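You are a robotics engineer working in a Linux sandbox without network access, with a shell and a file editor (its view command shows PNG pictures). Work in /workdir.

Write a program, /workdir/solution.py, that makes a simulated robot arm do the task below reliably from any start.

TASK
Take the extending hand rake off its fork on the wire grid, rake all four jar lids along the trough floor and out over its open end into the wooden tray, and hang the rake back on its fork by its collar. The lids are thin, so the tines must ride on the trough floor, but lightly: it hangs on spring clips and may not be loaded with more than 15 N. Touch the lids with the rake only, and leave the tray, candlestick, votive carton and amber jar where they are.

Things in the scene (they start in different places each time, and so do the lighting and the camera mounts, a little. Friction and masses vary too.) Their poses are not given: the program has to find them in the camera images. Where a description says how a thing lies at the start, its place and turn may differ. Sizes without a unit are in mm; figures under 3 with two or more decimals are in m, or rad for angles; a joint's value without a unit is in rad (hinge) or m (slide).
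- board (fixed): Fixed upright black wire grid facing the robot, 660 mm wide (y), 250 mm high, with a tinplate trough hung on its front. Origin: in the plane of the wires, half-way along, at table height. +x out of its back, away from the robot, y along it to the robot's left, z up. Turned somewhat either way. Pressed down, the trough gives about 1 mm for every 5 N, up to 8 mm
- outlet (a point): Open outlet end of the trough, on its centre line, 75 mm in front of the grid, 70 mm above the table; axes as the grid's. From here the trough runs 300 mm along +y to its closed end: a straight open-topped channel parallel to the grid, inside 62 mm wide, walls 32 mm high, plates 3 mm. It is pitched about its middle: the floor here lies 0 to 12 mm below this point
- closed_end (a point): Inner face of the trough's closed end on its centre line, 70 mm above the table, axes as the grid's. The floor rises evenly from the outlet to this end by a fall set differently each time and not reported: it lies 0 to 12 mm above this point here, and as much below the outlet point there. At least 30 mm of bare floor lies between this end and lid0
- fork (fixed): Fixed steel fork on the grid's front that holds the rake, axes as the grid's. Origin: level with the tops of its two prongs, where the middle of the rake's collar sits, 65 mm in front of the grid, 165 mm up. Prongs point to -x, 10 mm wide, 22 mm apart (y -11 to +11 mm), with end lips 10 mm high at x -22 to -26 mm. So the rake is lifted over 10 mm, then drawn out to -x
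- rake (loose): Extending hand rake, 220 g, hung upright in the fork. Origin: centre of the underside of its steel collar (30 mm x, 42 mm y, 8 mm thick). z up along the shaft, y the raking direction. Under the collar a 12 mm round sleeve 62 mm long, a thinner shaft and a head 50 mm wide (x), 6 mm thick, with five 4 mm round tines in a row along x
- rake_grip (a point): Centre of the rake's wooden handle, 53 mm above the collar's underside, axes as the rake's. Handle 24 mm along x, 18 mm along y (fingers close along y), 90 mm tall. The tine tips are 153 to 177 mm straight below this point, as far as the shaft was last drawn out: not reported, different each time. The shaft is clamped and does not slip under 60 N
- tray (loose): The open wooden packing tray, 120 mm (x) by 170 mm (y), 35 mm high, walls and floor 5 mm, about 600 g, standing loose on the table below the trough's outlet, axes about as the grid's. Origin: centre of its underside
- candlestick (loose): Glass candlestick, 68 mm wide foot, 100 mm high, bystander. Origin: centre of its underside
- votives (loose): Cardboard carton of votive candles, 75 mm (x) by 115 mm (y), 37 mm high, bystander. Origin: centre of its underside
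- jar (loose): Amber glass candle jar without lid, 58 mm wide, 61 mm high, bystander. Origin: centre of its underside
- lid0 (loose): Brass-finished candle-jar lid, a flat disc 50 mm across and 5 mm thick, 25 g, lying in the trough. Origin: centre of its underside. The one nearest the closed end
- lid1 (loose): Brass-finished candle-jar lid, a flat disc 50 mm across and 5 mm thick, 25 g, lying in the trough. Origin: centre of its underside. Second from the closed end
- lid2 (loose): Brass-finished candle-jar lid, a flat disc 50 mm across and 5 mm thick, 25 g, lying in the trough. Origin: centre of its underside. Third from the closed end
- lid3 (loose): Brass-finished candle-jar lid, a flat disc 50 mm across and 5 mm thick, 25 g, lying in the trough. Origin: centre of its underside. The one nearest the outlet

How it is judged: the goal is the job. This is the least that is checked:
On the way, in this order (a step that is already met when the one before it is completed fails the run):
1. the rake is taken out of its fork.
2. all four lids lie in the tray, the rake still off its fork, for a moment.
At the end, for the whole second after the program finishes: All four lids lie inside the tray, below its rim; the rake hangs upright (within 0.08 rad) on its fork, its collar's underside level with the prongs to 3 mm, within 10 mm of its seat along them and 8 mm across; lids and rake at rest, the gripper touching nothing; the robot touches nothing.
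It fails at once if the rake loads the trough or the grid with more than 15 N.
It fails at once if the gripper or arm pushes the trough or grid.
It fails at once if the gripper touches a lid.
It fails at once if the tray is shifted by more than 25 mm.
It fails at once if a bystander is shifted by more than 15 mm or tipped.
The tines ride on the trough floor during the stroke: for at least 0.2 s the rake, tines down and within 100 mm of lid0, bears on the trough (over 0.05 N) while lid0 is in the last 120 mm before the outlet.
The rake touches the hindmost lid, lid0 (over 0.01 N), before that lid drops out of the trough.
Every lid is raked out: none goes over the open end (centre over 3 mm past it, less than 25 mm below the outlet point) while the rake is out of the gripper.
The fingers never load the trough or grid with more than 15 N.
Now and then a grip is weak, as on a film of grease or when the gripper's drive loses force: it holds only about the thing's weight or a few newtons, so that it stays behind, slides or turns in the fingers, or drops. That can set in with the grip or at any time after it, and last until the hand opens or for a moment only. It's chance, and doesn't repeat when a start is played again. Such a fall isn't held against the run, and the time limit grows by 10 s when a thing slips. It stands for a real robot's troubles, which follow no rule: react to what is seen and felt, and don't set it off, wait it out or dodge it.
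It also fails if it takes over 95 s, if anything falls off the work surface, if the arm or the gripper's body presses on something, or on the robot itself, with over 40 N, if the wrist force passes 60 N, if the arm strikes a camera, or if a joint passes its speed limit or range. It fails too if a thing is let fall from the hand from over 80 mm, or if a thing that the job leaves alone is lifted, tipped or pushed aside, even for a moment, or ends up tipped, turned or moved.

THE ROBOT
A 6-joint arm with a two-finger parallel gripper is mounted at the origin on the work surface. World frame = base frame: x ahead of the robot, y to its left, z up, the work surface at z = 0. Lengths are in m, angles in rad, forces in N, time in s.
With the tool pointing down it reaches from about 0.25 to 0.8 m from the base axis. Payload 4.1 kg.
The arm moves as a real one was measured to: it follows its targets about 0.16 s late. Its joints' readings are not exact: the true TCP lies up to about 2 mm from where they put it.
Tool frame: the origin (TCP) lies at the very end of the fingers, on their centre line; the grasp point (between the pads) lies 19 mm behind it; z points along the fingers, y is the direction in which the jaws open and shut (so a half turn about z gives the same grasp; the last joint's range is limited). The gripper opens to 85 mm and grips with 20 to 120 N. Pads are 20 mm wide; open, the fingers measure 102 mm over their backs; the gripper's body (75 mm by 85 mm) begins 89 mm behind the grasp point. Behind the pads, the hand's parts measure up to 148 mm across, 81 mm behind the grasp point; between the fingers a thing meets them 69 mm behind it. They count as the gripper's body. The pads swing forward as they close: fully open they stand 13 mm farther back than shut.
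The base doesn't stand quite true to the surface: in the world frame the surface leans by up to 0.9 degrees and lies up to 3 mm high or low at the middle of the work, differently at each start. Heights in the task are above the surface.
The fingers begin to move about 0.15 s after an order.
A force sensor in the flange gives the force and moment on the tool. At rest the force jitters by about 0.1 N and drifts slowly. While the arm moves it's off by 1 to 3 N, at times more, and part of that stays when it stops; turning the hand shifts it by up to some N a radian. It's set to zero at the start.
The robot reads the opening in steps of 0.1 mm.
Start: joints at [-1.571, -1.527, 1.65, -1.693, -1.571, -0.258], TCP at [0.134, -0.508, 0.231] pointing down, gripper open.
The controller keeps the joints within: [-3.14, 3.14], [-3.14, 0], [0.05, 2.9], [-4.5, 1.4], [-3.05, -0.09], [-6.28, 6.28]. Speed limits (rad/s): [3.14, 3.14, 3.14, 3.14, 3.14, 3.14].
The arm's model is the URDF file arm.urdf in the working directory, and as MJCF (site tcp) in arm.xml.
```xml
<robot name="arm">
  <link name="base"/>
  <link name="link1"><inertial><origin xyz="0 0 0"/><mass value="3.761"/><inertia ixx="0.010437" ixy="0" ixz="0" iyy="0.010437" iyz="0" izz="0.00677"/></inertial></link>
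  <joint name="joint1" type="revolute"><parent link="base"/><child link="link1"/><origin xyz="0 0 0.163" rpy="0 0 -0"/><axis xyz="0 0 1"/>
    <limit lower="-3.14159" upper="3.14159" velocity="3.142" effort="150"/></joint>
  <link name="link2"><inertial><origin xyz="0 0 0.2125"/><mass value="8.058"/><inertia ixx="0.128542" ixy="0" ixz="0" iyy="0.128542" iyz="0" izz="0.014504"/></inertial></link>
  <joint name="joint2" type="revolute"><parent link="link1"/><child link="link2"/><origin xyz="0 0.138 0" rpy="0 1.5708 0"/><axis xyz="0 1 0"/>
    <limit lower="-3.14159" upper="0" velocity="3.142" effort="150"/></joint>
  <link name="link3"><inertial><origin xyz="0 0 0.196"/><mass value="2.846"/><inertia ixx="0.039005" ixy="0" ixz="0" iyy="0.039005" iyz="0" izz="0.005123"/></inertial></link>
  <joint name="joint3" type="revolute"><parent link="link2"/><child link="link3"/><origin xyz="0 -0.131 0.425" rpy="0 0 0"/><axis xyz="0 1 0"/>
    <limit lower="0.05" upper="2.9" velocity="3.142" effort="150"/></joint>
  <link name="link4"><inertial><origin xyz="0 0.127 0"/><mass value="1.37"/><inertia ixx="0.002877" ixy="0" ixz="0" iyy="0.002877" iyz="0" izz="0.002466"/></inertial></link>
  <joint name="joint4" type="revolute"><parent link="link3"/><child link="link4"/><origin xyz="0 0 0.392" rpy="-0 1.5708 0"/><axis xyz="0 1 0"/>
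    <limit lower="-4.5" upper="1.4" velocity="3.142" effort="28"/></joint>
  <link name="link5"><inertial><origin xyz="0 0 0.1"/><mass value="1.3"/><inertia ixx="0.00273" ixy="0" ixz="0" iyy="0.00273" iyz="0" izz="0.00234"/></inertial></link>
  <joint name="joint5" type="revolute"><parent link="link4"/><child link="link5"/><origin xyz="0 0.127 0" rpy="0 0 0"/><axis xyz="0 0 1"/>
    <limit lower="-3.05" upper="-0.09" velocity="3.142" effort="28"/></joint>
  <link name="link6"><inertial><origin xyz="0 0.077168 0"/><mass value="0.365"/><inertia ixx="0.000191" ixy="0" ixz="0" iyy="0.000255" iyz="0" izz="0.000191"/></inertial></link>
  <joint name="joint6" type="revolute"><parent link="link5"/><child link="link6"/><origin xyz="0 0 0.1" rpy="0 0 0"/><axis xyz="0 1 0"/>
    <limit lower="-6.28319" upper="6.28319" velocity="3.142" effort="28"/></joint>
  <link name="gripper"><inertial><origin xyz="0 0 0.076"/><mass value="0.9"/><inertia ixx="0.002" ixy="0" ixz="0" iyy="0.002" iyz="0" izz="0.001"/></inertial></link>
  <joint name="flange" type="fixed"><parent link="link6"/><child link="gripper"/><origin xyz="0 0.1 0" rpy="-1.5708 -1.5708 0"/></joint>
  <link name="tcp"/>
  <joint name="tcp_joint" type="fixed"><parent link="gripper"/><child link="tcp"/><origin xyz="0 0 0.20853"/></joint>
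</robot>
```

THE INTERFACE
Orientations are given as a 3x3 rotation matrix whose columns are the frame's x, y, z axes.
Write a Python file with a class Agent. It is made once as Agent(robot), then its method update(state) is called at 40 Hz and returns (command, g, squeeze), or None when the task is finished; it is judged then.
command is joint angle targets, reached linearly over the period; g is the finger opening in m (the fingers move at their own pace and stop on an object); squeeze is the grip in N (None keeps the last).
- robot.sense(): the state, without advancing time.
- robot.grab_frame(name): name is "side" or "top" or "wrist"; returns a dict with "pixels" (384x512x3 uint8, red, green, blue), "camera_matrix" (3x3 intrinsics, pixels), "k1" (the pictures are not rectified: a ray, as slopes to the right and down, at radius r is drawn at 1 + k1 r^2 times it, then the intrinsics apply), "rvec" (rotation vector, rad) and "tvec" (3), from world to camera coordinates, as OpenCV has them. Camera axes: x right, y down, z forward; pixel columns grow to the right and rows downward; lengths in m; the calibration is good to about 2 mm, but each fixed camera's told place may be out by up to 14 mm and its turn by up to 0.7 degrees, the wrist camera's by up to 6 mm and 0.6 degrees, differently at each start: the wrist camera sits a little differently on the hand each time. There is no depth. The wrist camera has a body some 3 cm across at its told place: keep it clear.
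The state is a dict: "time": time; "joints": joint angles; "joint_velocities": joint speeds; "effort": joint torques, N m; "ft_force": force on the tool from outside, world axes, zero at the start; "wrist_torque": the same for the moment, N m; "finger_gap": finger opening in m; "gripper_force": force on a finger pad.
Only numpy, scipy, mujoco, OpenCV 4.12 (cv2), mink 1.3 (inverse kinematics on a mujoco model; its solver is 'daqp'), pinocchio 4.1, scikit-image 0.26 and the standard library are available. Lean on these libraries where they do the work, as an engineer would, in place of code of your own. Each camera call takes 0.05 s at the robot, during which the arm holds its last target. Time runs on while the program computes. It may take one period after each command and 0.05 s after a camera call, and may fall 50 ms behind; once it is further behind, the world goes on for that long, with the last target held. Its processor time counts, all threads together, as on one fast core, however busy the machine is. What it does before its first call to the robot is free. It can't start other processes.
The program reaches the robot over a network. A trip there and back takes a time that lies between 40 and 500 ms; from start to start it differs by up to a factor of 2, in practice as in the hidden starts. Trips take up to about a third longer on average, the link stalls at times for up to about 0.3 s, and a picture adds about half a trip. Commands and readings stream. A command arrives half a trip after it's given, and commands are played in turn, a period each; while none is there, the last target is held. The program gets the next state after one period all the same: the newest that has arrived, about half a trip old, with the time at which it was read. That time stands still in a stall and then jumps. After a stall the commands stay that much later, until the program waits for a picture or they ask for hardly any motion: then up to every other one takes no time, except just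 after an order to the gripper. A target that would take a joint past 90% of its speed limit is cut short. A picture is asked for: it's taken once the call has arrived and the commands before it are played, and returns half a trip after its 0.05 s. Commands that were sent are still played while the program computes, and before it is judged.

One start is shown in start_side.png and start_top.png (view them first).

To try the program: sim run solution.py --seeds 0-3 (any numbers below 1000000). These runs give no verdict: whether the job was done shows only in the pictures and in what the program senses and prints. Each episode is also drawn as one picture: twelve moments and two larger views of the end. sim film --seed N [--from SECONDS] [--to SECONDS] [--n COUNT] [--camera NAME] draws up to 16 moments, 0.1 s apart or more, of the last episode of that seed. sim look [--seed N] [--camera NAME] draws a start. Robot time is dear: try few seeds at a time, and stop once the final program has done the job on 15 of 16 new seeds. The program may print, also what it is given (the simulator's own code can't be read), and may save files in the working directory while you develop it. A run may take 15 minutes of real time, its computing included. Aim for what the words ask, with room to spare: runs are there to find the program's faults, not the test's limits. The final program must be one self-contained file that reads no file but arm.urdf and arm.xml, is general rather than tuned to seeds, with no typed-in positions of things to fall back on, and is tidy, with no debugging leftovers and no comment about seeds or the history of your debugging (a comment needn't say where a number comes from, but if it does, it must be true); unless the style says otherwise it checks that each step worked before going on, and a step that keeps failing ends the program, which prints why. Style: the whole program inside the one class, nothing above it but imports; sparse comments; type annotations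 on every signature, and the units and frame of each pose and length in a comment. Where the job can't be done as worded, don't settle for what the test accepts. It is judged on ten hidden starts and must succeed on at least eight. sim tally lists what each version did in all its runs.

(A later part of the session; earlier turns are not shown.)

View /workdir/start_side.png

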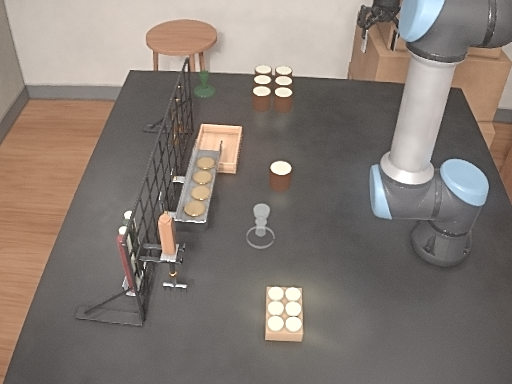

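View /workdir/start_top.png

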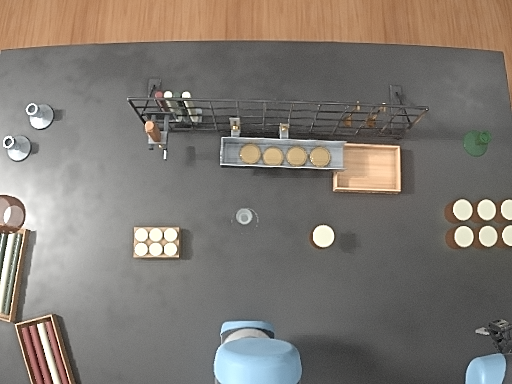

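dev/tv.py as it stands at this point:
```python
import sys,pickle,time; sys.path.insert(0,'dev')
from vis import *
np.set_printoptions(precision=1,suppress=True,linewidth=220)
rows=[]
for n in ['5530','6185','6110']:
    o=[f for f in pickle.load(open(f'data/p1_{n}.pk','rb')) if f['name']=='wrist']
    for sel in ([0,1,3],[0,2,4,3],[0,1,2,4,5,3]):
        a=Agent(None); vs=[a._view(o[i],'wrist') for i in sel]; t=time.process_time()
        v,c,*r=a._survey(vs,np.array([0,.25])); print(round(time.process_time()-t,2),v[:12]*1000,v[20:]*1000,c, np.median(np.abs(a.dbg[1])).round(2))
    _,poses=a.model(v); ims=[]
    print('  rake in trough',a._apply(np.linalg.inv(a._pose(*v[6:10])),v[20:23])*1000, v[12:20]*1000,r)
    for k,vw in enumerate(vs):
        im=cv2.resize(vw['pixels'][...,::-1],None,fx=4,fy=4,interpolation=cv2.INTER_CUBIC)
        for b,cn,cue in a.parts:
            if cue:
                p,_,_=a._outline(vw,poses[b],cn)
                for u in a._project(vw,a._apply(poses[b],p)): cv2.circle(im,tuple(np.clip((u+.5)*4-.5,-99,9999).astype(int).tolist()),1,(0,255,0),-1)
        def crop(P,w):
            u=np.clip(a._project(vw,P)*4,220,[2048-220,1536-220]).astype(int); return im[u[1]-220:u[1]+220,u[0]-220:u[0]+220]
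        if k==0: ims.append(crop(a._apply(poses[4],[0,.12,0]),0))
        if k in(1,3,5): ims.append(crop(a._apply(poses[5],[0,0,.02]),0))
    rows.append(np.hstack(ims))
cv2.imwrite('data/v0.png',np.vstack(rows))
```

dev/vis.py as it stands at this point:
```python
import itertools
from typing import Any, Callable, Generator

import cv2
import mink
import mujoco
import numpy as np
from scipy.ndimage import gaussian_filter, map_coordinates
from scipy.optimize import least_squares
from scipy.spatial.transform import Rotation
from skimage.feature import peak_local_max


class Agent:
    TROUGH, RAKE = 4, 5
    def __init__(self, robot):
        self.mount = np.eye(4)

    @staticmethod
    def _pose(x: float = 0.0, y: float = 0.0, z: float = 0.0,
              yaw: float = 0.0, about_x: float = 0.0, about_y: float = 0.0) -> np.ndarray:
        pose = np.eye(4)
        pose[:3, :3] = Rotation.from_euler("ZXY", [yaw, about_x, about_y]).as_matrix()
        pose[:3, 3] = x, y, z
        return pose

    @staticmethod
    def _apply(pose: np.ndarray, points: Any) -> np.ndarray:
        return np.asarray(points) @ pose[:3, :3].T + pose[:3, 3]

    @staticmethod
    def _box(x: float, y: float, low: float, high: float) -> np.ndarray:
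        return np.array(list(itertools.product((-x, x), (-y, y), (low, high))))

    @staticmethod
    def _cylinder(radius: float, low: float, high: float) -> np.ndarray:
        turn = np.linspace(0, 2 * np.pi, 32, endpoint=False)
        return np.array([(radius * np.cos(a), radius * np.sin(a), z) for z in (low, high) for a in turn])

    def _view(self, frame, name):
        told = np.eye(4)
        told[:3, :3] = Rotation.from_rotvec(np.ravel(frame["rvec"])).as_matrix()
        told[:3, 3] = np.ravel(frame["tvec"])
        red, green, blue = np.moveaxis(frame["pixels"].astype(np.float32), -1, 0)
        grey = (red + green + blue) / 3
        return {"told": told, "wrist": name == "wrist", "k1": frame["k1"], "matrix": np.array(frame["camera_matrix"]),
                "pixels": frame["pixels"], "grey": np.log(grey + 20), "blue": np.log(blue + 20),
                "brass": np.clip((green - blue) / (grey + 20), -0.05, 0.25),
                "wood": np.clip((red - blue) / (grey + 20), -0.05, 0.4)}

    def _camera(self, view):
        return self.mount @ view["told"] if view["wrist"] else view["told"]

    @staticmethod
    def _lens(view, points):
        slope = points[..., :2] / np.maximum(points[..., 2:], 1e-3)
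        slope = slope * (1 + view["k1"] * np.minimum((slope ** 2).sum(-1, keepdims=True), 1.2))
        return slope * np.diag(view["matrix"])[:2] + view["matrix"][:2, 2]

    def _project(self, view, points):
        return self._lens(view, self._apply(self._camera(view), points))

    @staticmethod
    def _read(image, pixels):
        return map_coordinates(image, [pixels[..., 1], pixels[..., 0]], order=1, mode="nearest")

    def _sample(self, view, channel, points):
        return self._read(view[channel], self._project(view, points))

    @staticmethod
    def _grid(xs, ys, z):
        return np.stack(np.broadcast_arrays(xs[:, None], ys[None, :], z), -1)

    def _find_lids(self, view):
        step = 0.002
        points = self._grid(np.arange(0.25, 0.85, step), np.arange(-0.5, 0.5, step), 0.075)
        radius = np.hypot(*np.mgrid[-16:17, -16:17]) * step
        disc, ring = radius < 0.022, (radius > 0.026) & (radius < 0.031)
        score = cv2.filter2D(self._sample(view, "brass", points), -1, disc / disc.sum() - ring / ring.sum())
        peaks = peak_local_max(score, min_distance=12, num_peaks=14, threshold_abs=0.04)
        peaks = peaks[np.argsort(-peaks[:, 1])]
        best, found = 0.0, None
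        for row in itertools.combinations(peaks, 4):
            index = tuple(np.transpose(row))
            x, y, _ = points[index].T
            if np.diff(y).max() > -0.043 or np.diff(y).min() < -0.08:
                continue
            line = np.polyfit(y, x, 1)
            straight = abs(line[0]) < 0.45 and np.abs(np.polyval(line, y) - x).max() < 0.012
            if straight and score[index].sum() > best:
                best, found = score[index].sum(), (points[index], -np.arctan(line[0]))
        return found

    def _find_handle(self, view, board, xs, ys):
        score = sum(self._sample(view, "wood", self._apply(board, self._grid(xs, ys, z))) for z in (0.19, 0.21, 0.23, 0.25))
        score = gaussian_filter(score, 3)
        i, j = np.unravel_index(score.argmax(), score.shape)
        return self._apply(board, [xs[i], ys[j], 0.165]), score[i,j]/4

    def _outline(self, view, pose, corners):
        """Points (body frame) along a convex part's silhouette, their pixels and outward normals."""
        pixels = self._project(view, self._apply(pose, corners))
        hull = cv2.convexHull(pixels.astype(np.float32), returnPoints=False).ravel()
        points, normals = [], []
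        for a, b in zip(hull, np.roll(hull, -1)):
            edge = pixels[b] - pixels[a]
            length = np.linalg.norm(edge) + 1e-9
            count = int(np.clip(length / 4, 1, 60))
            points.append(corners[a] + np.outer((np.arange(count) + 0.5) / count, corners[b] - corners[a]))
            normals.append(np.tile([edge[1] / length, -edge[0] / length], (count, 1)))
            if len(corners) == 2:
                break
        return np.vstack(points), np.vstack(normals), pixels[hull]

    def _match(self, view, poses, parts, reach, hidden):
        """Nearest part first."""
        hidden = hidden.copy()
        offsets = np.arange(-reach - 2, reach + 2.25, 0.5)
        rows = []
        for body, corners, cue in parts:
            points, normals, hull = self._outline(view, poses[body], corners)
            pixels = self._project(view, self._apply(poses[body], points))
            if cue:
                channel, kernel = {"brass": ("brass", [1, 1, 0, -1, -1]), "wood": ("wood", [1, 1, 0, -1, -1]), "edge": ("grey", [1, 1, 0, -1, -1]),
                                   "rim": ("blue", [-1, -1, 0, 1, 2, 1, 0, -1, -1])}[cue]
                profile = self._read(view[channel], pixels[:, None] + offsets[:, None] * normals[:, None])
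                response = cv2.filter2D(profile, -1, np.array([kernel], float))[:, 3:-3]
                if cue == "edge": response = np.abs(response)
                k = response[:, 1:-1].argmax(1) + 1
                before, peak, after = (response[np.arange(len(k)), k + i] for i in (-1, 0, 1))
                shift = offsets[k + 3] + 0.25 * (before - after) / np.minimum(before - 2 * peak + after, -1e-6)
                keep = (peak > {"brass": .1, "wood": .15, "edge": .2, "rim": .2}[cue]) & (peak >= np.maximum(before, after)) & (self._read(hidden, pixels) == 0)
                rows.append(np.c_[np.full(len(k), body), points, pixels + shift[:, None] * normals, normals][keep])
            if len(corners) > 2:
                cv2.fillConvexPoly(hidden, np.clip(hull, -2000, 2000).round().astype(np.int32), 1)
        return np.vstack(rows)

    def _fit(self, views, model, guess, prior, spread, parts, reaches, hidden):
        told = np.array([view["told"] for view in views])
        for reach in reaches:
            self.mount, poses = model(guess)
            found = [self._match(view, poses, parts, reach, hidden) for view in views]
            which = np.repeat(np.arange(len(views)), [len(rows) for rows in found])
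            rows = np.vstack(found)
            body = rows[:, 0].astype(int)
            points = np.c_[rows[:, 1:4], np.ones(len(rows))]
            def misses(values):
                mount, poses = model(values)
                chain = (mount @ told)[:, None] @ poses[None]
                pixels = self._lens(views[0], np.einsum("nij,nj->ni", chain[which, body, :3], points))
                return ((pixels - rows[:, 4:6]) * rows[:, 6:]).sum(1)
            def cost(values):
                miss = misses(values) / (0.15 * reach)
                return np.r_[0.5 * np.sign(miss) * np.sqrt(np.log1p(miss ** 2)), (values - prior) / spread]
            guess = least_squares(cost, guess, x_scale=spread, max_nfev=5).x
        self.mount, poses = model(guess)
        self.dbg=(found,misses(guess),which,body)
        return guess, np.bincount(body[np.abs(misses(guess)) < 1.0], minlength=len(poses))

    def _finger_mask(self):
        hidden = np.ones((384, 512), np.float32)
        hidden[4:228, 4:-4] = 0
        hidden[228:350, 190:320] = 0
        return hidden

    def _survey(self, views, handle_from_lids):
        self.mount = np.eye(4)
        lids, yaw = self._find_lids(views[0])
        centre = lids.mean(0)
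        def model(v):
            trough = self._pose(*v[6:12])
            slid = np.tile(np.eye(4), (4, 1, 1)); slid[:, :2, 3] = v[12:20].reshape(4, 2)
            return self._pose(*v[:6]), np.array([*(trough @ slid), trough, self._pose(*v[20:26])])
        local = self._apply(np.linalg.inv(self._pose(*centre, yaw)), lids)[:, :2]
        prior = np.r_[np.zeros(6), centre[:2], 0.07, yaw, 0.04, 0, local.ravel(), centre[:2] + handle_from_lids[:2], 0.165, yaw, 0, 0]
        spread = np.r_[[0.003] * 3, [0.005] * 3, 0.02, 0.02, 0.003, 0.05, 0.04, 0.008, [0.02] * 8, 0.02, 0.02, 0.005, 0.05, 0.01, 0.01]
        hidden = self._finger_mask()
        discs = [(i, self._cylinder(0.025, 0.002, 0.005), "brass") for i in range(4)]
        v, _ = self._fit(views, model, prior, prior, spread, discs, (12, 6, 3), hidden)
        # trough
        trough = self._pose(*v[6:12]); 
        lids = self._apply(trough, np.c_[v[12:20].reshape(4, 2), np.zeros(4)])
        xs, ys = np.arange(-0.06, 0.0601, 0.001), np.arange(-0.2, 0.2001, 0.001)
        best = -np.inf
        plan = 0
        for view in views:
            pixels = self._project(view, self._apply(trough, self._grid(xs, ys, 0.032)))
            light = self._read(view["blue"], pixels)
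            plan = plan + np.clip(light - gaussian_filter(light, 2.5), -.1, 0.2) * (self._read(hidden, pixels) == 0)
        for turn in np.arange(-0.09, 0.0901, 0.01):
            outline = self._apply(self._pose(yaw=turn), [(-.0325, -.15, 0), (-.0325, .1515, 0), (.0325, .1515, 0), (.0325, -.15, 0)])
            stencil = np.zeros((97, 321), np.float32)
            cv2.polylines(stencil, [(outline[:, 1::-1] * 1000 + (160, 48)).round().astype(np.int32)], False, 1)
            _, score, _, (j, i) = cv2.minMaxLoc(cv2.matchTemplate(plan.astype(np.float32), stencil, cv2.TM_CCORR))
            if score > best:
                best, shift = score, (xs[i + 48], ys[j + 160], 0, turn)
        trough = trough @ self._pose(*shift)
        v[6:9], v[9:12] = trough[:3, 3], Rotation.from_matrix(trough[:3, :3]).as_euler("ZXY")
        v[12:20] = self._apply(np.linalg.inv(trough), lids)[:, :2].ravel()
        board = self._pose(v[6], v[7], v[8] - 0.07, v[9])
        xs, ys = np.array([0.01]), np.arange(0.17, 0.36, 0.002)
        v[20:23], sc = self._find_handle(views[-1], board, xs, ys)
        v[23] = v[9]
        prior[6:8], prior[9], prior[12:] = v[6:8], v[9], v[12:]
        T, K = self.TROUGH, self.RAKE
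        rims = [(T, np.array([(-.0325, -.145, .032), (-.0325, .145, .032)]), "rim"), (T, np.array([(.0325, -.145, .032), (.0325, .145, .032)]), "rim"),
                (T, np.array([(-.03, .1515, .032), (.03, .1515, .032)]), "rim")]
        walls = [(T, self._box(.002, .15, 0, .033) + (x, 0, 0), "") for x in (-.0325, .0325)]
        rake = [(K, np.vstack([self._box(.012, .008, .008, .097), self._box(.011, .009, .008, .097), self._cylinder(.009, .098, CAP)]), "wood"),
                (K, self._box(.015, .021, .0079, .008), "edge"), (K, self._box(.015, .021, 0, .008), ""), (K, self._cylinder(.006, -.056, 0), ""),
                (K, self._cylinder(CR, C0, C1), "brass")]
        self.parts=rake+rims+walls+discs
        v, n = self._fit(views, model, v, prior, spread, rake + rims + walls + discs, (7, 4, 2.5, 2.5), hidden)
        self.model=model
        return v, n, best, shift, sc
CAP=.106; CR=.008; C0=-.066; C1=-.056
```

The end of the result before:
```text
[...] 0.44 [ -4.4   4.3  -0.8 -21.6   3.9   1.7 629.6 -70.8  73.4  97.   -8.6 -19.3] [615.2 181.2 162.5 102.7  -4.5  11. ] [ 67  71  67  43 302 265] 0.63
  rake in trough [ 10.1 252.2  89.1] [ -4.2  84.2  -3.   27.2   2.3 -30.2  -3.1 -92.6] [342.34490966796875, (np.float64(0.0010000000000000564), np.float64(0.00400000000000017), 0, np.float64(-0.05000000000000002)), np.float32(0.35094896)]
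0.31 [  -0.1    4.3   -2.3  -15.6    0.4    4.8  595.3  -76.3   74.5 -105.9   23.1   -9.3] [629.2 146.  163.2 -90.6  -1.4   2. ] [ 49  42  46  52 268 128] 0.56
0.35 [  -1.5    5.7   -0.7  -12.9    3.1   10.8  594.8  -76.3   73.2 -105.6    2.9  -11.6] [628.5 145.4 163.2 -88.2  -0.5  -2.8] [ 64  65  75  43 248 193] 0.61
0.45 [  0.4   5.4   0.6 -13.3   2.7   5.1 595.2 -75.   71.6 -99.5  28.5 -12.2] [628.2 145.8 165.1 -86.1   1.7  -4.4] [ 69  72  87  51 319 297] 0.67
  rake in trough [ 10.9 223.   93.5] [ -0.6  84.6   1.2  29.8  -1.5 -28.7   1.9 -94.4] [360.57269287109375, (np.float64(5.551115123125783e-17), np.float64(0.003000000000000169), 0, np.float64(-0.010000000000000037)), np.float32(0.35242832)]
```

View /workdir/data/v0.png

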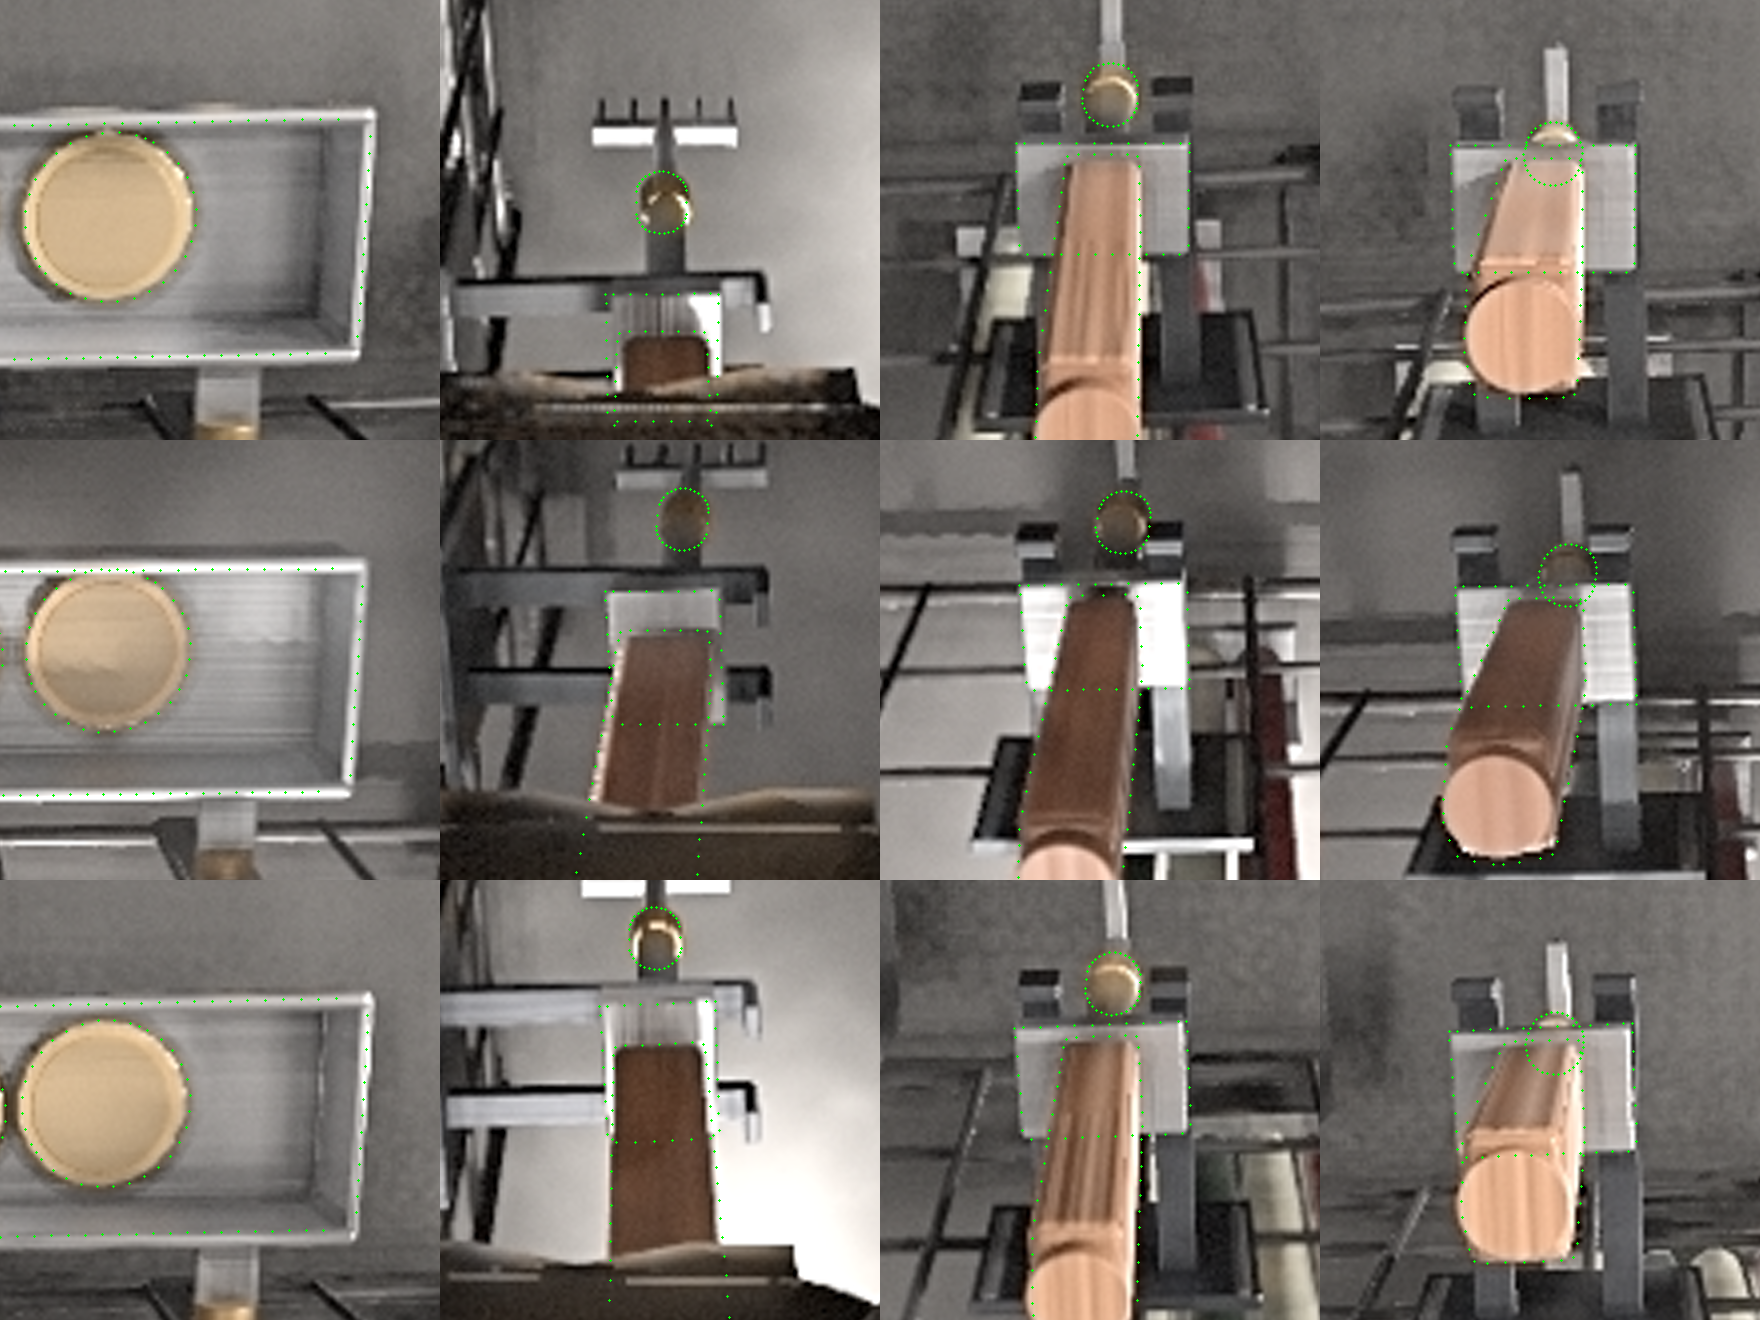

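```bash
cd /workdir; cat > dev/tv2.py <<'E'
import sys,pickle,time; sys.path.insert(0,'dev')
from vis import *
np.set_printoptions(precision=1,suppress=True,linewidth=220)
for n in ['5530','6185','6110']:
    o=[f for f in pickle.load(open(f'data/p1_{n}.pk','rb')) if f['name']=='wrist']
    a=Agent(None); vs=[a._view(o[i],'wrist') for i in [0,1,2,4,5,6,7,3]]
    v,c,*r=a._survey(vs,np.array([0,.25]))
    _,poses=a.model(v)
    found=[a._match(w,poses,a.parts,4,a._finger_mask()) for w in vs]
    which=np.repeat(np.arange(len(vs)),[len(f) for f in found]); rows=np.vstack(found); body=rows[:,0].astype(int)
    told=np.array([w['told'] for w in vs]); K=vs[0]['matrix']; k1=vs[0]['k1']
    print(n,K[0,0],K[:2,2],k1)
    def mis(x,):
        m,poses=a.model(x[:26]); e=x[26:38]; pv=x[38:].reshape(-1,6)
        P=rows[:,1:4].copy(); L=body<4; T=body==4; R=body==5
        P[L,:2]*=1+e[4]/.025; P[T,2]+=e[5]; P[T,0]*=1+e[6]/.0325; P[T&(P[:,1]>.15),1]+=e[7]
        P[R&(P[:,2]>.1),2]+=e[8]; P[R&(P[:,2]<-.04),2]+=e[9]; P[R&(P[:,2]<-.04),:2]*=1+e[10]/.008
        ch=(np.array([a._pose(*p) for p in pv])@m@told)[:,None]@poses[None]
        K2=K.copy(); K2[0,0]*=1+e[0]; K2[1,1]*=1+e[0]; K2[:2,2]+=e[2:4]*1000
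        px=a._lens({'k1':k1+e[1],'matrix':K2},np.einsum('nij,nj->ni',ch[which,body,:3],np.c_[P,np.ones(len(P))]))
        return ((px-rows[:,4:6])*rows[:,6:]).sum(1)
    for name,si,sg,sv in [('base',0,0,0),('geom',0,1,0),('intr',1,1,0),('view',0,1,1),('all',1,1,1)]:
        sp=np.r_[[.003]*3,[.01]*3,.1,.1,.003,[.1]*17,np.array([.02,.02,.004,.004])*si+1e-8,np.ones(8)*.004*sg+1e-8,np.tile([.0007]*3+[.0015]*3,8)*sv+1e-8]
        x0=np.r_[v,np.zeros(12+48)]; pr=x0.copy(); pr[:6]=0; pr[8]=.07
        def cost(x):
            m=mis(x)/.4; return np.r_[.5*np.sign(m)*np.sqrt(np.log1p(m*m)),(x-pr)/sp]
        x=least_squares(cost,x0,x_scale=sp,max_nfev=25).x; m=np.abs(mis(x))
        print(name,'med %.2f lid %.2f rim %.2f rake %.2f'%(np.median(m),np.median(m[body<4]),np.median(m[body==4]),np.median(m[body==5])),x[:12]*1000,x[20:26]*1000,'e',x[26:37]*1000)
    print(x[38:].reshape(-1,6)*1000)
E
OMP_NUM_THREADS=1 python3 dev/tv2.py
```

```text
5530 344.4970002812045 [257.5 193.5] -0.04893916807352281
base med 0.59 lid 0.73 rim 0.47 rake 0.66 [   1.8    2.6   -3.4  -26.4   -5.3   -3.2  543.3   55.5   74.  -124.8   48.7  -47.7] [ 587.8  325.1  166.3 -153.7    3.9    2.5] e [ 0. -0. -0.  0.  0.  0.  0.  0.  0.  0. -0.]
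geom med 0.23 lid 0.22 rim 0.17 rake 0.44 [   2.4    3.4   -1.6  -27.    -2.5   -4.4  542.5   56.8   72.4 -121.7   64.9    9.6] [ 587.5  324.9  167.6 -149.2   -1.4    1.4] e [ 0.  -0.  -0.   0.   1.2  0.4  1.2 -0.6  0.4  1.3 -0.4]
intr med 0.23 lid 0.21 rim 0.18 rake 0.43 [   2.6    3.4   -1.1  -26.9    0.9   -3.4  542.6   56.7   71.9 -121.7   64.5    8. ] [ 587.5  324.8  167.5 -148.3   -1.6    0.6] e [ 3.2 -2.2 -0.5  1.3  1.2  0.5  1.2 -0.6  0.5  0.8 -0.4]
view med 0.19 lid 0.20 rim 0.15 rake 0.33 [   1.9    3.6   -1.3  -25.2   -2.5   -3.3  543.2   57.    72.1 -120.1   65.3    4.1] [ 587.7  325.3  166.8 -147.9   -1.5    3.1] e [ 0.   0.  -0.   0.   1.2  0.2  1.3 -0.6  0.5  1.6 -0.2]
all med 0.19 lid 0.20 rim 0.15 rake 0.32 [   2.     3.3    0.   -25.5   -0.4   -1.2  543.2   57.1   70.9 -120.3   66.1    2.7] [ 587.8  325.1  165.8 -148.3   -1.5    2.7] e [ 7.7  1.7 -0.8  1.3  1.2  0.2  1.3 -0.8  1.1  1.  -0.2]
[[-0.1 -0.3  0.3  0.2  0.5 -0.2]
 [ 0.4 -0.1 -0.1 -0.4  0.2  0.4]
 [-0.2 -0.2 -0.2 -0.  -0.1 -0.2]
 [-0.3  0.1  0.2  0.4 -0.1 -0.2]
 [ 0.2  0.4 -0.1 -0.1 -0.5 -0.1]
 [-0.1  0.3 -0.1  0.  -0.4 -0.2]
 [ 0.2 -0.   0.1 -0.5  0.3  0.4]
 [-0.  -0.  -0.1 -0.1  0.1  0.1]]
6185 344.4970002812045 [257.5 193.5] -0.04893916807352281
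base med 0.59 lid 0.59 rim 0.46 rake 0.69 [ -4.9   2.8  -1.1 -23.3  -0.6   3.  630.7 -70.6  71.7  96.2  -1.5 -63.8] [615.4 181.  162.1  95.9  -0.5  13.6] e [ 0. -0. -0.  0.  0.  0.  0.  0.  0.  0. -0.]
geom med 0.27 lid 0.22 rim 0.23 rake 0.51 [ -5.1   3.7   0.5 -23.5   1.1   3.1 628.4 -69.8  70.4 101.2  17.5  23.8] [615.1 181.2 161.8 116.5  -6.1  21.9] e [ 0.   0.  -0.  -0.   1.1 -0.9  1.2 -0.3  2.9  2.1 -0.3]
intr med 0.28 lid 0.23 rim 0.22 rake 0.50 [ -4.9   4.    1.  -23.6  -1.3   4.3 628.4 -69.6  70.  101.4  18.5  24.4] [615.1 181.2 161.3 116.8  -6.4  21.7] e [ 2.2  0.6 -0.6 -1.   1.1 -0.9  1.2 -0.4  3.1  2.1 -0.3]
view med 0.26 lid 0.23 rim 0.19 rake 0.51 [ -4.1   3.    1.3 -19.3  -1.    0.5 629.2 -69.3  69.5 106.5  20.5  23.3] [614.8 181.5 162.3 119.5  -4.3  20.8] e [ 0.   0.  -0.  -0.   1.2 -0.7  1.4 -0.5 -0.1  1.7 -0.3]
all med 0.26 lid 0.22 rim 0.19 rake 0.50 [ -4.1   3.3   1.3 -19.4  -3.6   1.3 629.2 -69.2  69.6 106.5  21.4  24.1] [614.8 181.5 162.1 119.8  -4.8  21.1] e [-0.4  1.5 -0.2 -1.2  1.2 -0.8  1.4 -0.5 -0.2  1.9 -0.3]
[[ 0.2 -0.5  0.2  0.1  0.8  0.2]
 [ 0.1 -0.  -0.1 -0.4  0.3  0.4]
 [-0.3 -0.1 -0.2 -0.4 -0.2 -0.2]
 [-0.2  0.1  0.1  0.6 -0.1 -0.2]
 [-0.1  0.2 -0.1  0.1 -0.1 -0.2]
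 [ 0.   0.4 -0.1 -0.  -0.6 -0. ]
 [ 0.3 -0.1  0.2  0.1  0.5  0.5]
 [-0.2  0.2 -0.  -0.5 -0.6 -0.4]]
6110 344.4970002812045 [257.5 193.5] -0.04893916807352281
base med 0.67 lid 0.95 rim 0.54 rake 0.68 [   0.2    4.3    0.1  -13.8   -0.7    6.   597.6  -74.8   71.  -105.2   41.1  -96. ] [628.3 145.6 164.4 -90.8   1.7  -5.7] e [ 0. -0. -0.  0.  0.  0.  0.  0.  0.  0. -0.]
geom med 0.28 lid 0.22 rim 0.23 rake 0.61 [   0.3    4.9    2.1  -14.7    1.6    5.7  596.   -73.9   69.2 -103.1   52.2  -10.3] [628.1 145.5 165.6 -83.7  -2.3  -3. ] e [ 0.  -0.  -0.  -0.   1.4  0.4  1.4 -0.1  0.2  0.2 -0.7]
intr med 0.27 lid 0.22 rim 0.22 rake 0.61 [   0.4    5.3    3.4  -14.7   -0.4    8.4  596.1  -73.7   68.1 -103.1   52.5  -12.3] [628.2 145.4 164.6 -82.8  -3.6  -4.6] e [ 7.  -0.  -1.  -0.8  1.4  0.5  1.3 -0.3  0.4 -0.4 -0.7]
view med 0.26 lid 0.23 rim 0.21 rake 0.54 [  -0.1    5.     2.6  -12.9    1.7    6.5  596.4  -73.6   68.8 -101.7   51.3  -11.7] [628.3 145.8 165.5 -89.1  -2.3  -2.8] e [ 0.   0.   0.  -0.   1.5  0.7  1.4 -0.3  0.1 -0.5 -0.9]
all med 0.26 lid 0.22 rim 0.21 rake 0.54 [  -0.3    5.1    2.8  -13.1    0.2    5.8  596.4  -73.5   68.6 -101.6   52.4  -11.8] [628.4 145.8 165.3 -89.8  -2.7  -2.7] e [ 1.1  1.   0.5 -0.6  1.5  0.7  1.4 -0.4  0.1 -0.4 -0.8]
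[[ 0.1 -0.2 -0.  -0.3  0.4  0. ]
 [ 0.1 -0.  -0.1 -0.9  0.2  0.4]
 [-0.2  0.2 -0.4  0.3 -0.4 -0.2]
 [-0.4  0.1  0.2 -0.1 -0.1 -0.4]
 [ 0.  -0.   0.4 -0.2 -0.2 -0.3]
 [ 0.2  0.  -0.3  0.6 -0.1  0.2]
 [ 0.4 -0.1  0.4  0.   0.3  0.6]
 [-0.2  0.3 -0.2  0.3 -0.1 -0.2]]
```

```bash
cd /workdir; python3 - <<'E'
s=open('dev/vis.py').read()
head=s[:s.index("    def _survey")]
head=head.replace('''    TROUGH, RAKE = 4, 5
    def __init__(self, robot):
        self.mount = np.eye(4)
''','''    TROUGH, RAKE, HEAD = 4, 5, 6
    PERIOD = 0.025
    TINES = 0.020
    def __init__(self, robot):
        self.robot = robot
        self.mount = np.eye(4)
        self.arm = mink.Configuration(mujoco.MjModel.from_xml_path("arm.xml"))
        self.task = mink.FrameTask("tcp", "site", 1.0, 1.0)
        self.opening, self.squeeze = 0.085, 80.0
        self.script = self._job()
        self.down = self._pose(about_y=np.pi)

    def update(self, state):
        self.state = state
        try:
            next(self.script)
        except StopIteration:
            return None
        except RuntimeError as error:
            print("stopped:", error)
            return None
        return self.joints, self.opening, self.squeeze

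    def _forward(self, joints):
        self.arm.update(joints)
        return self.arm.get_transform_frame_to_world("tcp", "site").as_matrix()

    def _inverse(self, pose, seed):
        self.arm.update(seed)
        self.task.set_target(mink.SE3.from_matrix(pose))
        for _ in range(60):
            step = mink.solve_ik(self.arm, [self.task], 1.0, "daqp", 1e-6)
            size = np.abs(step).max()
            self.arm.integrate_inplace(step * min(1.0, 0.3 / max(size, 1e-9)), 1.0)
            if size < 1e-3:
                return self.arm.q.copy()
        raise RuntimeError("a pose is out of the arm's reach")

    def _command(self, pose):
        self.joints, self.hand = self._inverse(pose, self.joints), pose

    @staticmethod
    def _ease(u):
        u = np.clip(u, 0, 1)
        return u ** 3 * (10 - 15 * u + 6 * u * u)

    def _wait(self, seconds):
        for _ in range(round(seconds / self.PERIOD)):
            yield

    def _settle(self):
        for _ in range(80):
            yield
            if np.abs(self.state["joints"] - self.joints).max() < 3e-4:
                return

    def _swing(self, pose, seed=None):
        start, goal = self.joints, self._inverse(pose, self.joints if seed is None else seed)
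        count = round(max(0.9, np.abs(goal - start).max() * 0.95) / self.PERIOD)
        for i in range(1, count + 1):
            self.joints = start + (goal - start) * self._ease(i / count)
            yield
        self.hand = pose
        yield from self._settle()

    def _travel(self, poses, speed, limit=np.inf):
        chain = [self.hand, *poses]
        moves = np.array([np.r_[b[:3, 3] - a[:3, 3], Rotation.from_matrix(b[:3, :3] @ a[:3, :3].T).as_rotvec()] for a, b in zip(chain, chain[1:])])
        spans = 0.35 + np.maximum(np.linalg.norm(moves[:, :3], axis=1) / speed, np.linalg.norm(moves[:, 3:], axis=1))
        starts = np.r_[0, np.cumsum(spans[:-1] - 0.3 * np.minimum(spans[:-1], spans[1:]))]
        rest = self.state["ft_force"]
        for t in np.arange(1, (starts[-1] + spans[-1]) / self.PERIOD + 1) * self.PERIOD:
            done = self._ease((t - starts) / spans) @ moves
            pose = chain[0].copy()
            pose[:3, 3] += done[:3]
            pose[:3, :3] = Rotation.from_rotvec(done[3:]).as_matrix() @ pose[:3, :3]
            self._command(pose)
            yield
            if np.linalg.norm(self.state["ft_force"] - rest) > limit:
                self._command(self._forward(self.state["joints"]))
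                return False
        yield from self._settle()
        return True

    def _mean_force(self, count=8):
        total = 0
        for _ in range(count):
            yield
            total = total + self.state["ft_force"]
        return total / count

    def _look(self, name="wrist"):
        return self._view(self.robot.grab_frame(name), name)
''')
body='''
    def _rake_parts(self):
        handle = np.vstack([self._box(.012, .0075, .008, .097), self._box(.0105, .009, .008, .097), self._cylinder(.009, .098, .106)])
        return [(self.RAKE, handle, "wood"),
                (self.RAKE, self._box(.015, .021, .0079, .008), "edge"), (self.RAKE, self._box(.015, .021, 0, .008), ""), (self.RAKE, self._cylinder(.006, -.055, 0), ""),
                (self.RAKE, self._cylinder(.0076, -.065, -.055), "brass")]

    def _survey(self, views):
        self.mount = np.eye(4)
        lids, yaw = self._find_lids(views[0])
        centre = lids.mean(0)
        def model(v):
            trough, rake = self._pose(*v[6:12]), self._pose(*v[20:26])
            slid = np.tile(np.diag([v[27], v[27], 1, 1]), (4, 1, 1)); slid[:, :2, 3] = v[12:20].reshape(4, 2)
            head = rake.copy(); head[:3, 3] -= rake[:3, 2] * v[26]
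            return self._pose(*v[:6]), np.array([*(trough @ slid), trough * (v[28], 1, 1, 1), rake, head])
        local = self._apply(np.linalg.inv(self._pose(*centre, yaw)), lids)[:, :2]
        prior = np.r_[np.zeros(6), centre[:2], 0.07, yaw, 0.04, 0, local.ravel(), centre[:2], 0.165, yaw, 0, 0, .09, 1.045, 1.04]
        spread = np.r_[[0.003] * 3, 0.015, 0.005, 0.005, 0.02, 0.02, 0.003, 0.05, 0.04, 0.008, [0.02] * 8, 0.02, 0.02, 0.005, 0.05, 0.01, 0.01, .01, .01, .005]
        hidden = self._finger_mask()
        discs = [(i, self._cylinder(0.025, 0.002, 0.005), "brass") for i in range(4)]
        v, _ = self._fit(views, model, prior, prior, spread, discs, (12, 6, 3), hidden)
        trough = self._pose(*v[6:12]); 
        lids = self._apply(trough, np.c_[v[12:20].reshape(4, 2), np.zeros(4)])
        xs, ys = np.arange(-0.06, 0.0601, 0.001), np.arange(-0.2, 0.2001, 0.001)
        best = -np.inf
        plan = 0
        for view in views:
            pixels = self._project(view, self._apply(trough, self._grid(xs, ys, 0.032)))
            light = self._read(view["blue"], pixels)
            plan = plan + np.clip(light - gaussian_filter(light, 2.5), -.1, 0.2) * (self._read(hidden, pixels) == 0)
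        for turn in np.arange(-0.09, 0.0901, 0.01):
            outline = self._apply(self._pose(yaw=turn), [(-.0338, -.15, 0), (-.0338, .1515, 0), (.0338, .1515, 0), (.0338, -.15, 0)])
            stencil = np.zeros((97, 321), np.float32)
            cv2.polylines(stencil, [(outline[:, 1::-1] * 1000 + (160, 48)).round().astype(np.int32)], False, 1)
            _, score, _, (j, i) = cv2.minMaxLoc(cv2.matchTemplate(plan.astype(np.float32), stencil, cv2.TM_CCORR))
            if score > best:
                best, shift = score, (xs[i + 48], ys[j + 160], 0, turn)
        trough = trough @ self._pose(*shift)
        v[6:9], v[9:12] = trough[:3, 3], Rotation.from_matrix(trough[:3, :3]).as_euler("ZXY")
        v[12:20] = self._apply(np.linalg.inv(trough), lids)[:, :2].ravel()
        board = self._pose(v[6], v[7], v[8] - 0.07, v[9])
        v[20:23], sc = self._find_handle(views[-1], board, np.array([0.01]), np.arange(0.17, 0.36, 0.002))
        v[23] = v[9]
        prior[6:8], prior[9], prior[12:24] = v[6:8], v[9], v[12:24]
        T = self.TROUGH
        rims = [(T, np.array([(-.0325, -.145, .032), (-.0325, .145, .032)]), "rim"), (T, np.array([(.0325, -.145, .032), (.0325, .145, .032)]), "rim"),
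                (T, np.array([(-.03, .1515, .032), (.03, .1515, .032)]), "rim")]
        walls = [(T, self._box(.002, .15, 0, .033) + (x, 0, 0), "") for x in (-.0325, .0325)]
        parts = self._rake_parts() + rims + walls + discs
        v, n = self._fit(views, model, v, prior, spread, parts, (7, 4, 2.5), hidden)
        drops = np.arange(0.07, 0.115, 0.0005)
        score = 0
        for view in views:
            rake = self._pose(*v[20:26])
            side = self._apply(np.linalg.inv(self._camera(view) @ rake), np.zeros(3))[1]
            if side > -0.09: continue
            xs = np.r_[np.linspace(-.022, -.008, 8), np.linspace(.008, .022, 8)]
            def band(y, z):
                return self._sample(view, "grey", self._apply(rake, np.stack(np.broadcast_arrays(xs, y, z - drops[:, None]), -1))).mean(1)
            score = score + 2*band(-.0015, 0) - band(-.003, -.003) + band(.0015, 0) - 2*band(.006, 0)*.5 - band(-.003,-.003)
        v[26] = prior[26] = drops[np.argmax(score)]
        self.headscore=score
        parts = self._rake_parts() + [(self.HEAD, self._box(.025, .003, -.0001, 0), "bright")] + rims + walls + discs
        v, n = self._fit(views, model, v, prior, spread, parts, (2.5, 2.5), hidden)
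        self.model, self.parts = model, parts
        return v, n

    def _job(self):
        self.joints = self.state["joints"].copy()
        top = self._look("top")
        lids, yaw = self._find_lids(top)
        board = self._pose(*lids.mean(0)[:2], 0, yaw)
        handle, _ = self._find_handle(top, board, np.arange(-0.04, 0.06, 0.002), np.arange(0.17, 0.40, 0.002))
        along = self._apply(np.linalg.inv(board), handle)[1]
        seed = self.joints + [np.pi / 2, 0, 0, 0, 0, np.pi / 2]
        views = []
        for x, y, z, turn in [(0, 0.035, 0.31, np.pi / 2), (0, along - 0.04, 0.31, np.pi / 2), (0, -0.08, 0.30, 0), (-0.01, along - 0.15, 0.30, 0), (-0.02, along, 0.31, 0)]:
            yield from self._swing(board @ self._pose(x, y, z, turn) @ self.down, seed)
            seed = None
            views.append(self._look())
        v, n = self._survey(views)
        print(self.state["time"], v * 1000, n)
        trough, rake = self._pose(*v[6:12]), self._pose(*v[20:26])
        yaw = v[9]
        seat = self._pose(*self._apply(rake, [0, 0, 0.031]), yaw)
        def at(x, y, z): return seat @ self._pose(x, y, z) @ self.down
        self.opening = 0.05
        yield from self._travel([at(0, 0, 0.095)], 0.2)
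        yield from self._travel([at(0, 0, 0)], 0.1, 10)
        self._look()
        self.opening = 0.0
        yield from self._wait(1.0)
        self._look()
        tip = self._apply(np.linalg.inv(seat), self._apply(rake, [0, 0, -v[26] - self.TINES])); tip[1] = 0
        print("tip", tip, self.state["finger_gap"], self.state["gripper_force"])
        def tines(x, y, z): return self._pose(*self._apply(trough, [x, y, z]), yaw) @ self._pose(*-tip) @ self.down
        y0 = max((0.15 + v[13] + 0.025) / 2, 0); y0 = min(y0, v[13] + 0.025 + 0.018)
        over = tines(0, y0, 0.05)
        dx, dy, dz = self._apply(np.linalg.inv(seat), over[:3, 3])
        yield from self._travel([at(0, 0, 0.017)], 0.05)
        self._look()
        yield from self._travel([at(-0.06, 0, 0.017), at(-0.06, 0, dz), at(-0.06, dy, dz), over], 0.15)
        self._look()
        yield from self._travel([tines(0, y0, 0.012)], 0.05)
        self._look()
        rest = yield from self._mean_force()
        z = 0.012
        while (self.state["ft_force"] - rest)[2] < 1.5 and z > -0.015:
            z -= 0.003 * self.PERIOD
            self._command(tines(0, y0, z)); yield
        yield from self._settle()
        f = yield from self._mean_force()
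        print("touch", self.state["time"], z, f - rest)
        y, speed = y0, 0
        while y > -0.147:
            speed = min(0.035, speed + 0.05 * self.PERIOD, np.sqrt(2 * 0.05 * (y + 0.1475)))
            y -= speed * self.PERIOD
            f = self.state["ft_force"] - rest
            z += (f[2] - 4.5) / 5000 * 1.2 * self.PERIOD
            self._command(tines(0, y, z)); self.trace = (y, z); yield
        yield from self._settle()
        self._look()
        yield from self._travel([tines(0, y, 0.05)], 0.1)
        self._look()
        yield from self._travel([at(-0.06, dy, dz), at(-0.06, 0, dz), at(-0.06, 0, 0.017)], 0.15)
        self._look()
        yield from self._travel([at(0, 0, 0.017), at(0, 0, 0.001)], 0.06, 8)
        self.opening = 0.05
        yield from self._wait(0.8)
        yield from self._travel([at(0, 0, 0.1)], 0.1)
        self._look()
'''
head=head.replace('"edge": ("grey", [1, 1, 0, -1, -1]),','"edge": ("grey", [1, 1, 0, -1, -1]), "bright": ("grey", [1, 1, 0, -1, -1]),').replace('"edge": .2,','"edge": .2, "bright": .2,')
open('solution.py','w').write(head+body)
E
cat > dev/wrap.txt <<'E'


import pickle as _pk, time as _tm
np.set_printoptions(precision=1, suppress=True, linewidth=220)
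_Base = Agent
class Agent(_Base):
    def __init__(self, robot):
        super().__init__(robot); self._log=[]; self._frames=[]; self._name='data/run_%d.pk'%(_tm.time()*1000%1e9); self.trace=None; print(self._name); self._saved=0
    def _look(self, name="wrist"):
        f=self.robot.grab_frame(name); f['name']=name; f['t']=self.state['time']; f['q']=self.state['joints']; f['mount']=self.mount.copy(); self._frames.append(f)
        with open(self._name,'ab') as o: _pk.dump(('f',f),o)
        return self._view(f,name)
    def update(self, st):
        r=super().update(st)
        self._log.append((st,None if r is None else r[0].copy(),self.trace)); self.trace=None
        if r is None or len(self._log)>=10:
            with open(self._name,'ab') as o: _pk.dump(('l',self._log),o)
            self._log=[]
        return r
E
cat > dev/go.sh <<'E'
cd /workdir; cat solution.py dev/wrap.txt $2 > dev/logged.py; sim run dev/logged.py --seeds $1 | tee -a data/all.log
E
cat > dev/ld.py <<'E'
import pickle,sys,numpy as np,cv2
sys.path.insert(0,'/workdir')
np.set_printoptions(precision=1,suppress=True,linewidth=220)
def load(n):
    F,L=[],[]
    with open(n,'rb') as o:
        while True:
            try: k,x=pickle.load(o)
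            except Exception: break
            F.append(x) if k=='f' else L.extend(x)
    return F,L
E
python3 - <<'E'
import sys; sys.path.insert(0,'dev')
from ld import *
from solution import Agent
for n in ['5530','6185','6110']:
    o=[f for f in pickle.load(open(f'data/p1_{n}.pk','rb')) if f['name']=='wrist']
    for sel in ([0,1,3],[0,1,2,4,3]):
        a=Agent(None); v,c=a._survey([a._view(o[i],'wrist') for i in sel]); print(v[:12]*1000,v[20:]*1000,c,np.median(np.abs(a.dbg[1])))
    print(a.headscore[::3])
E
```

```text
[   2.8    4.3   -1.   -27.    -0.5   -5.   542.8   56.2   72.3 -121.    68.7   -1.7] [ 587.5  325.   167.6 -137.     4.     2.7   98.7 1051.1 1040.1] [ 92  83  78  52 313  85  51] 0.17654219809580096
[   1.7    3.4   -1.6  -26.8   -2.6   -2.7  542.7   56.2   72.7 -122.    64.2    1.5] [ 587.7  325.   167.3 -142.8    0.3    4.1   98.9 1049.7 1038.4] [135 124 114  71 439 192  65] 0.21460501203544252
[ 0.   0.   0.   0.   0.   0.1  0.1  0.1  0.2  0.1 -0.7 -2.  -2.7 -2.5 -1.5 -0.5  0.2  2.3  5.4  7.1  6.1  2.5 -1.  -2.5 -2.8 -2.9 -2.8 -2.4 -1.5 -0.4]
[ -2.9   3.1   1.4 -24.8   0.8  -1.9 629.1 -69.9  69.8 101.6  21.2   5.3] [ 615.1  181.   163.6  117.6   -1.5   13.3   87.2 1048.6 1035.3] [ 73  78  72  39 306 135  47] 0.21619322722863799
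[ -4.3   2.7   1.1 -24.   -0.9   1.3 628.8 -70.   70.3 101.1  16.4   6.3] [ 615.1  181.1  162.8  118.3   -5.4   18.4   86.8 1047.7 1036. ] [110 113 109  55 395 258  61] 0.2563446585113369
[ 0.1 -0.1 -0.7 -1.2 -1.5 -1.3 -0.8 -0.3  0.1  1.   2.4  4.   4.4  3.1  1.2 -0.8 -1.5 -1.4 -1.6 -1.9 -1.9 -1.6 -1.2 -0.7  0.   0.4  0.3  0.2  0.1  0.1]
[   1.     4.     1.9  -15.6   -0.4    4.5  595.9  -74.2   68.6 -102.6   55.4   -1.3] [ 628.7  145.3  165.7  -91.3    2.3    2.5   95.  1059.8 1041.9] [ 91  91  94  66 341 129  53] 0.22407521949774997
[  -0.6    4.9    1.7  -14.8    1.2    7.9  595.6  -74.3   69.3 -103.    48.8   -0.6] [ 628.4  145.6  165.1  -87.3    0.5   -0.2   95.1 1058.  1041.3] [134 131 143  97 479 244  70] 0.23579973999041867
[-0.1  0.   0.1  0.2  0.3  0.1 -0.9 -2.  -2.3 -2.2 -1.2 -0.3 -0.1  0.3  1.7  3.9  6.6  6.8  4.8  1.6 -1.8 -2.4 -1.7 -2.1 -3.  -3.  -2.7 -2.5 -2.  -0.6]
```

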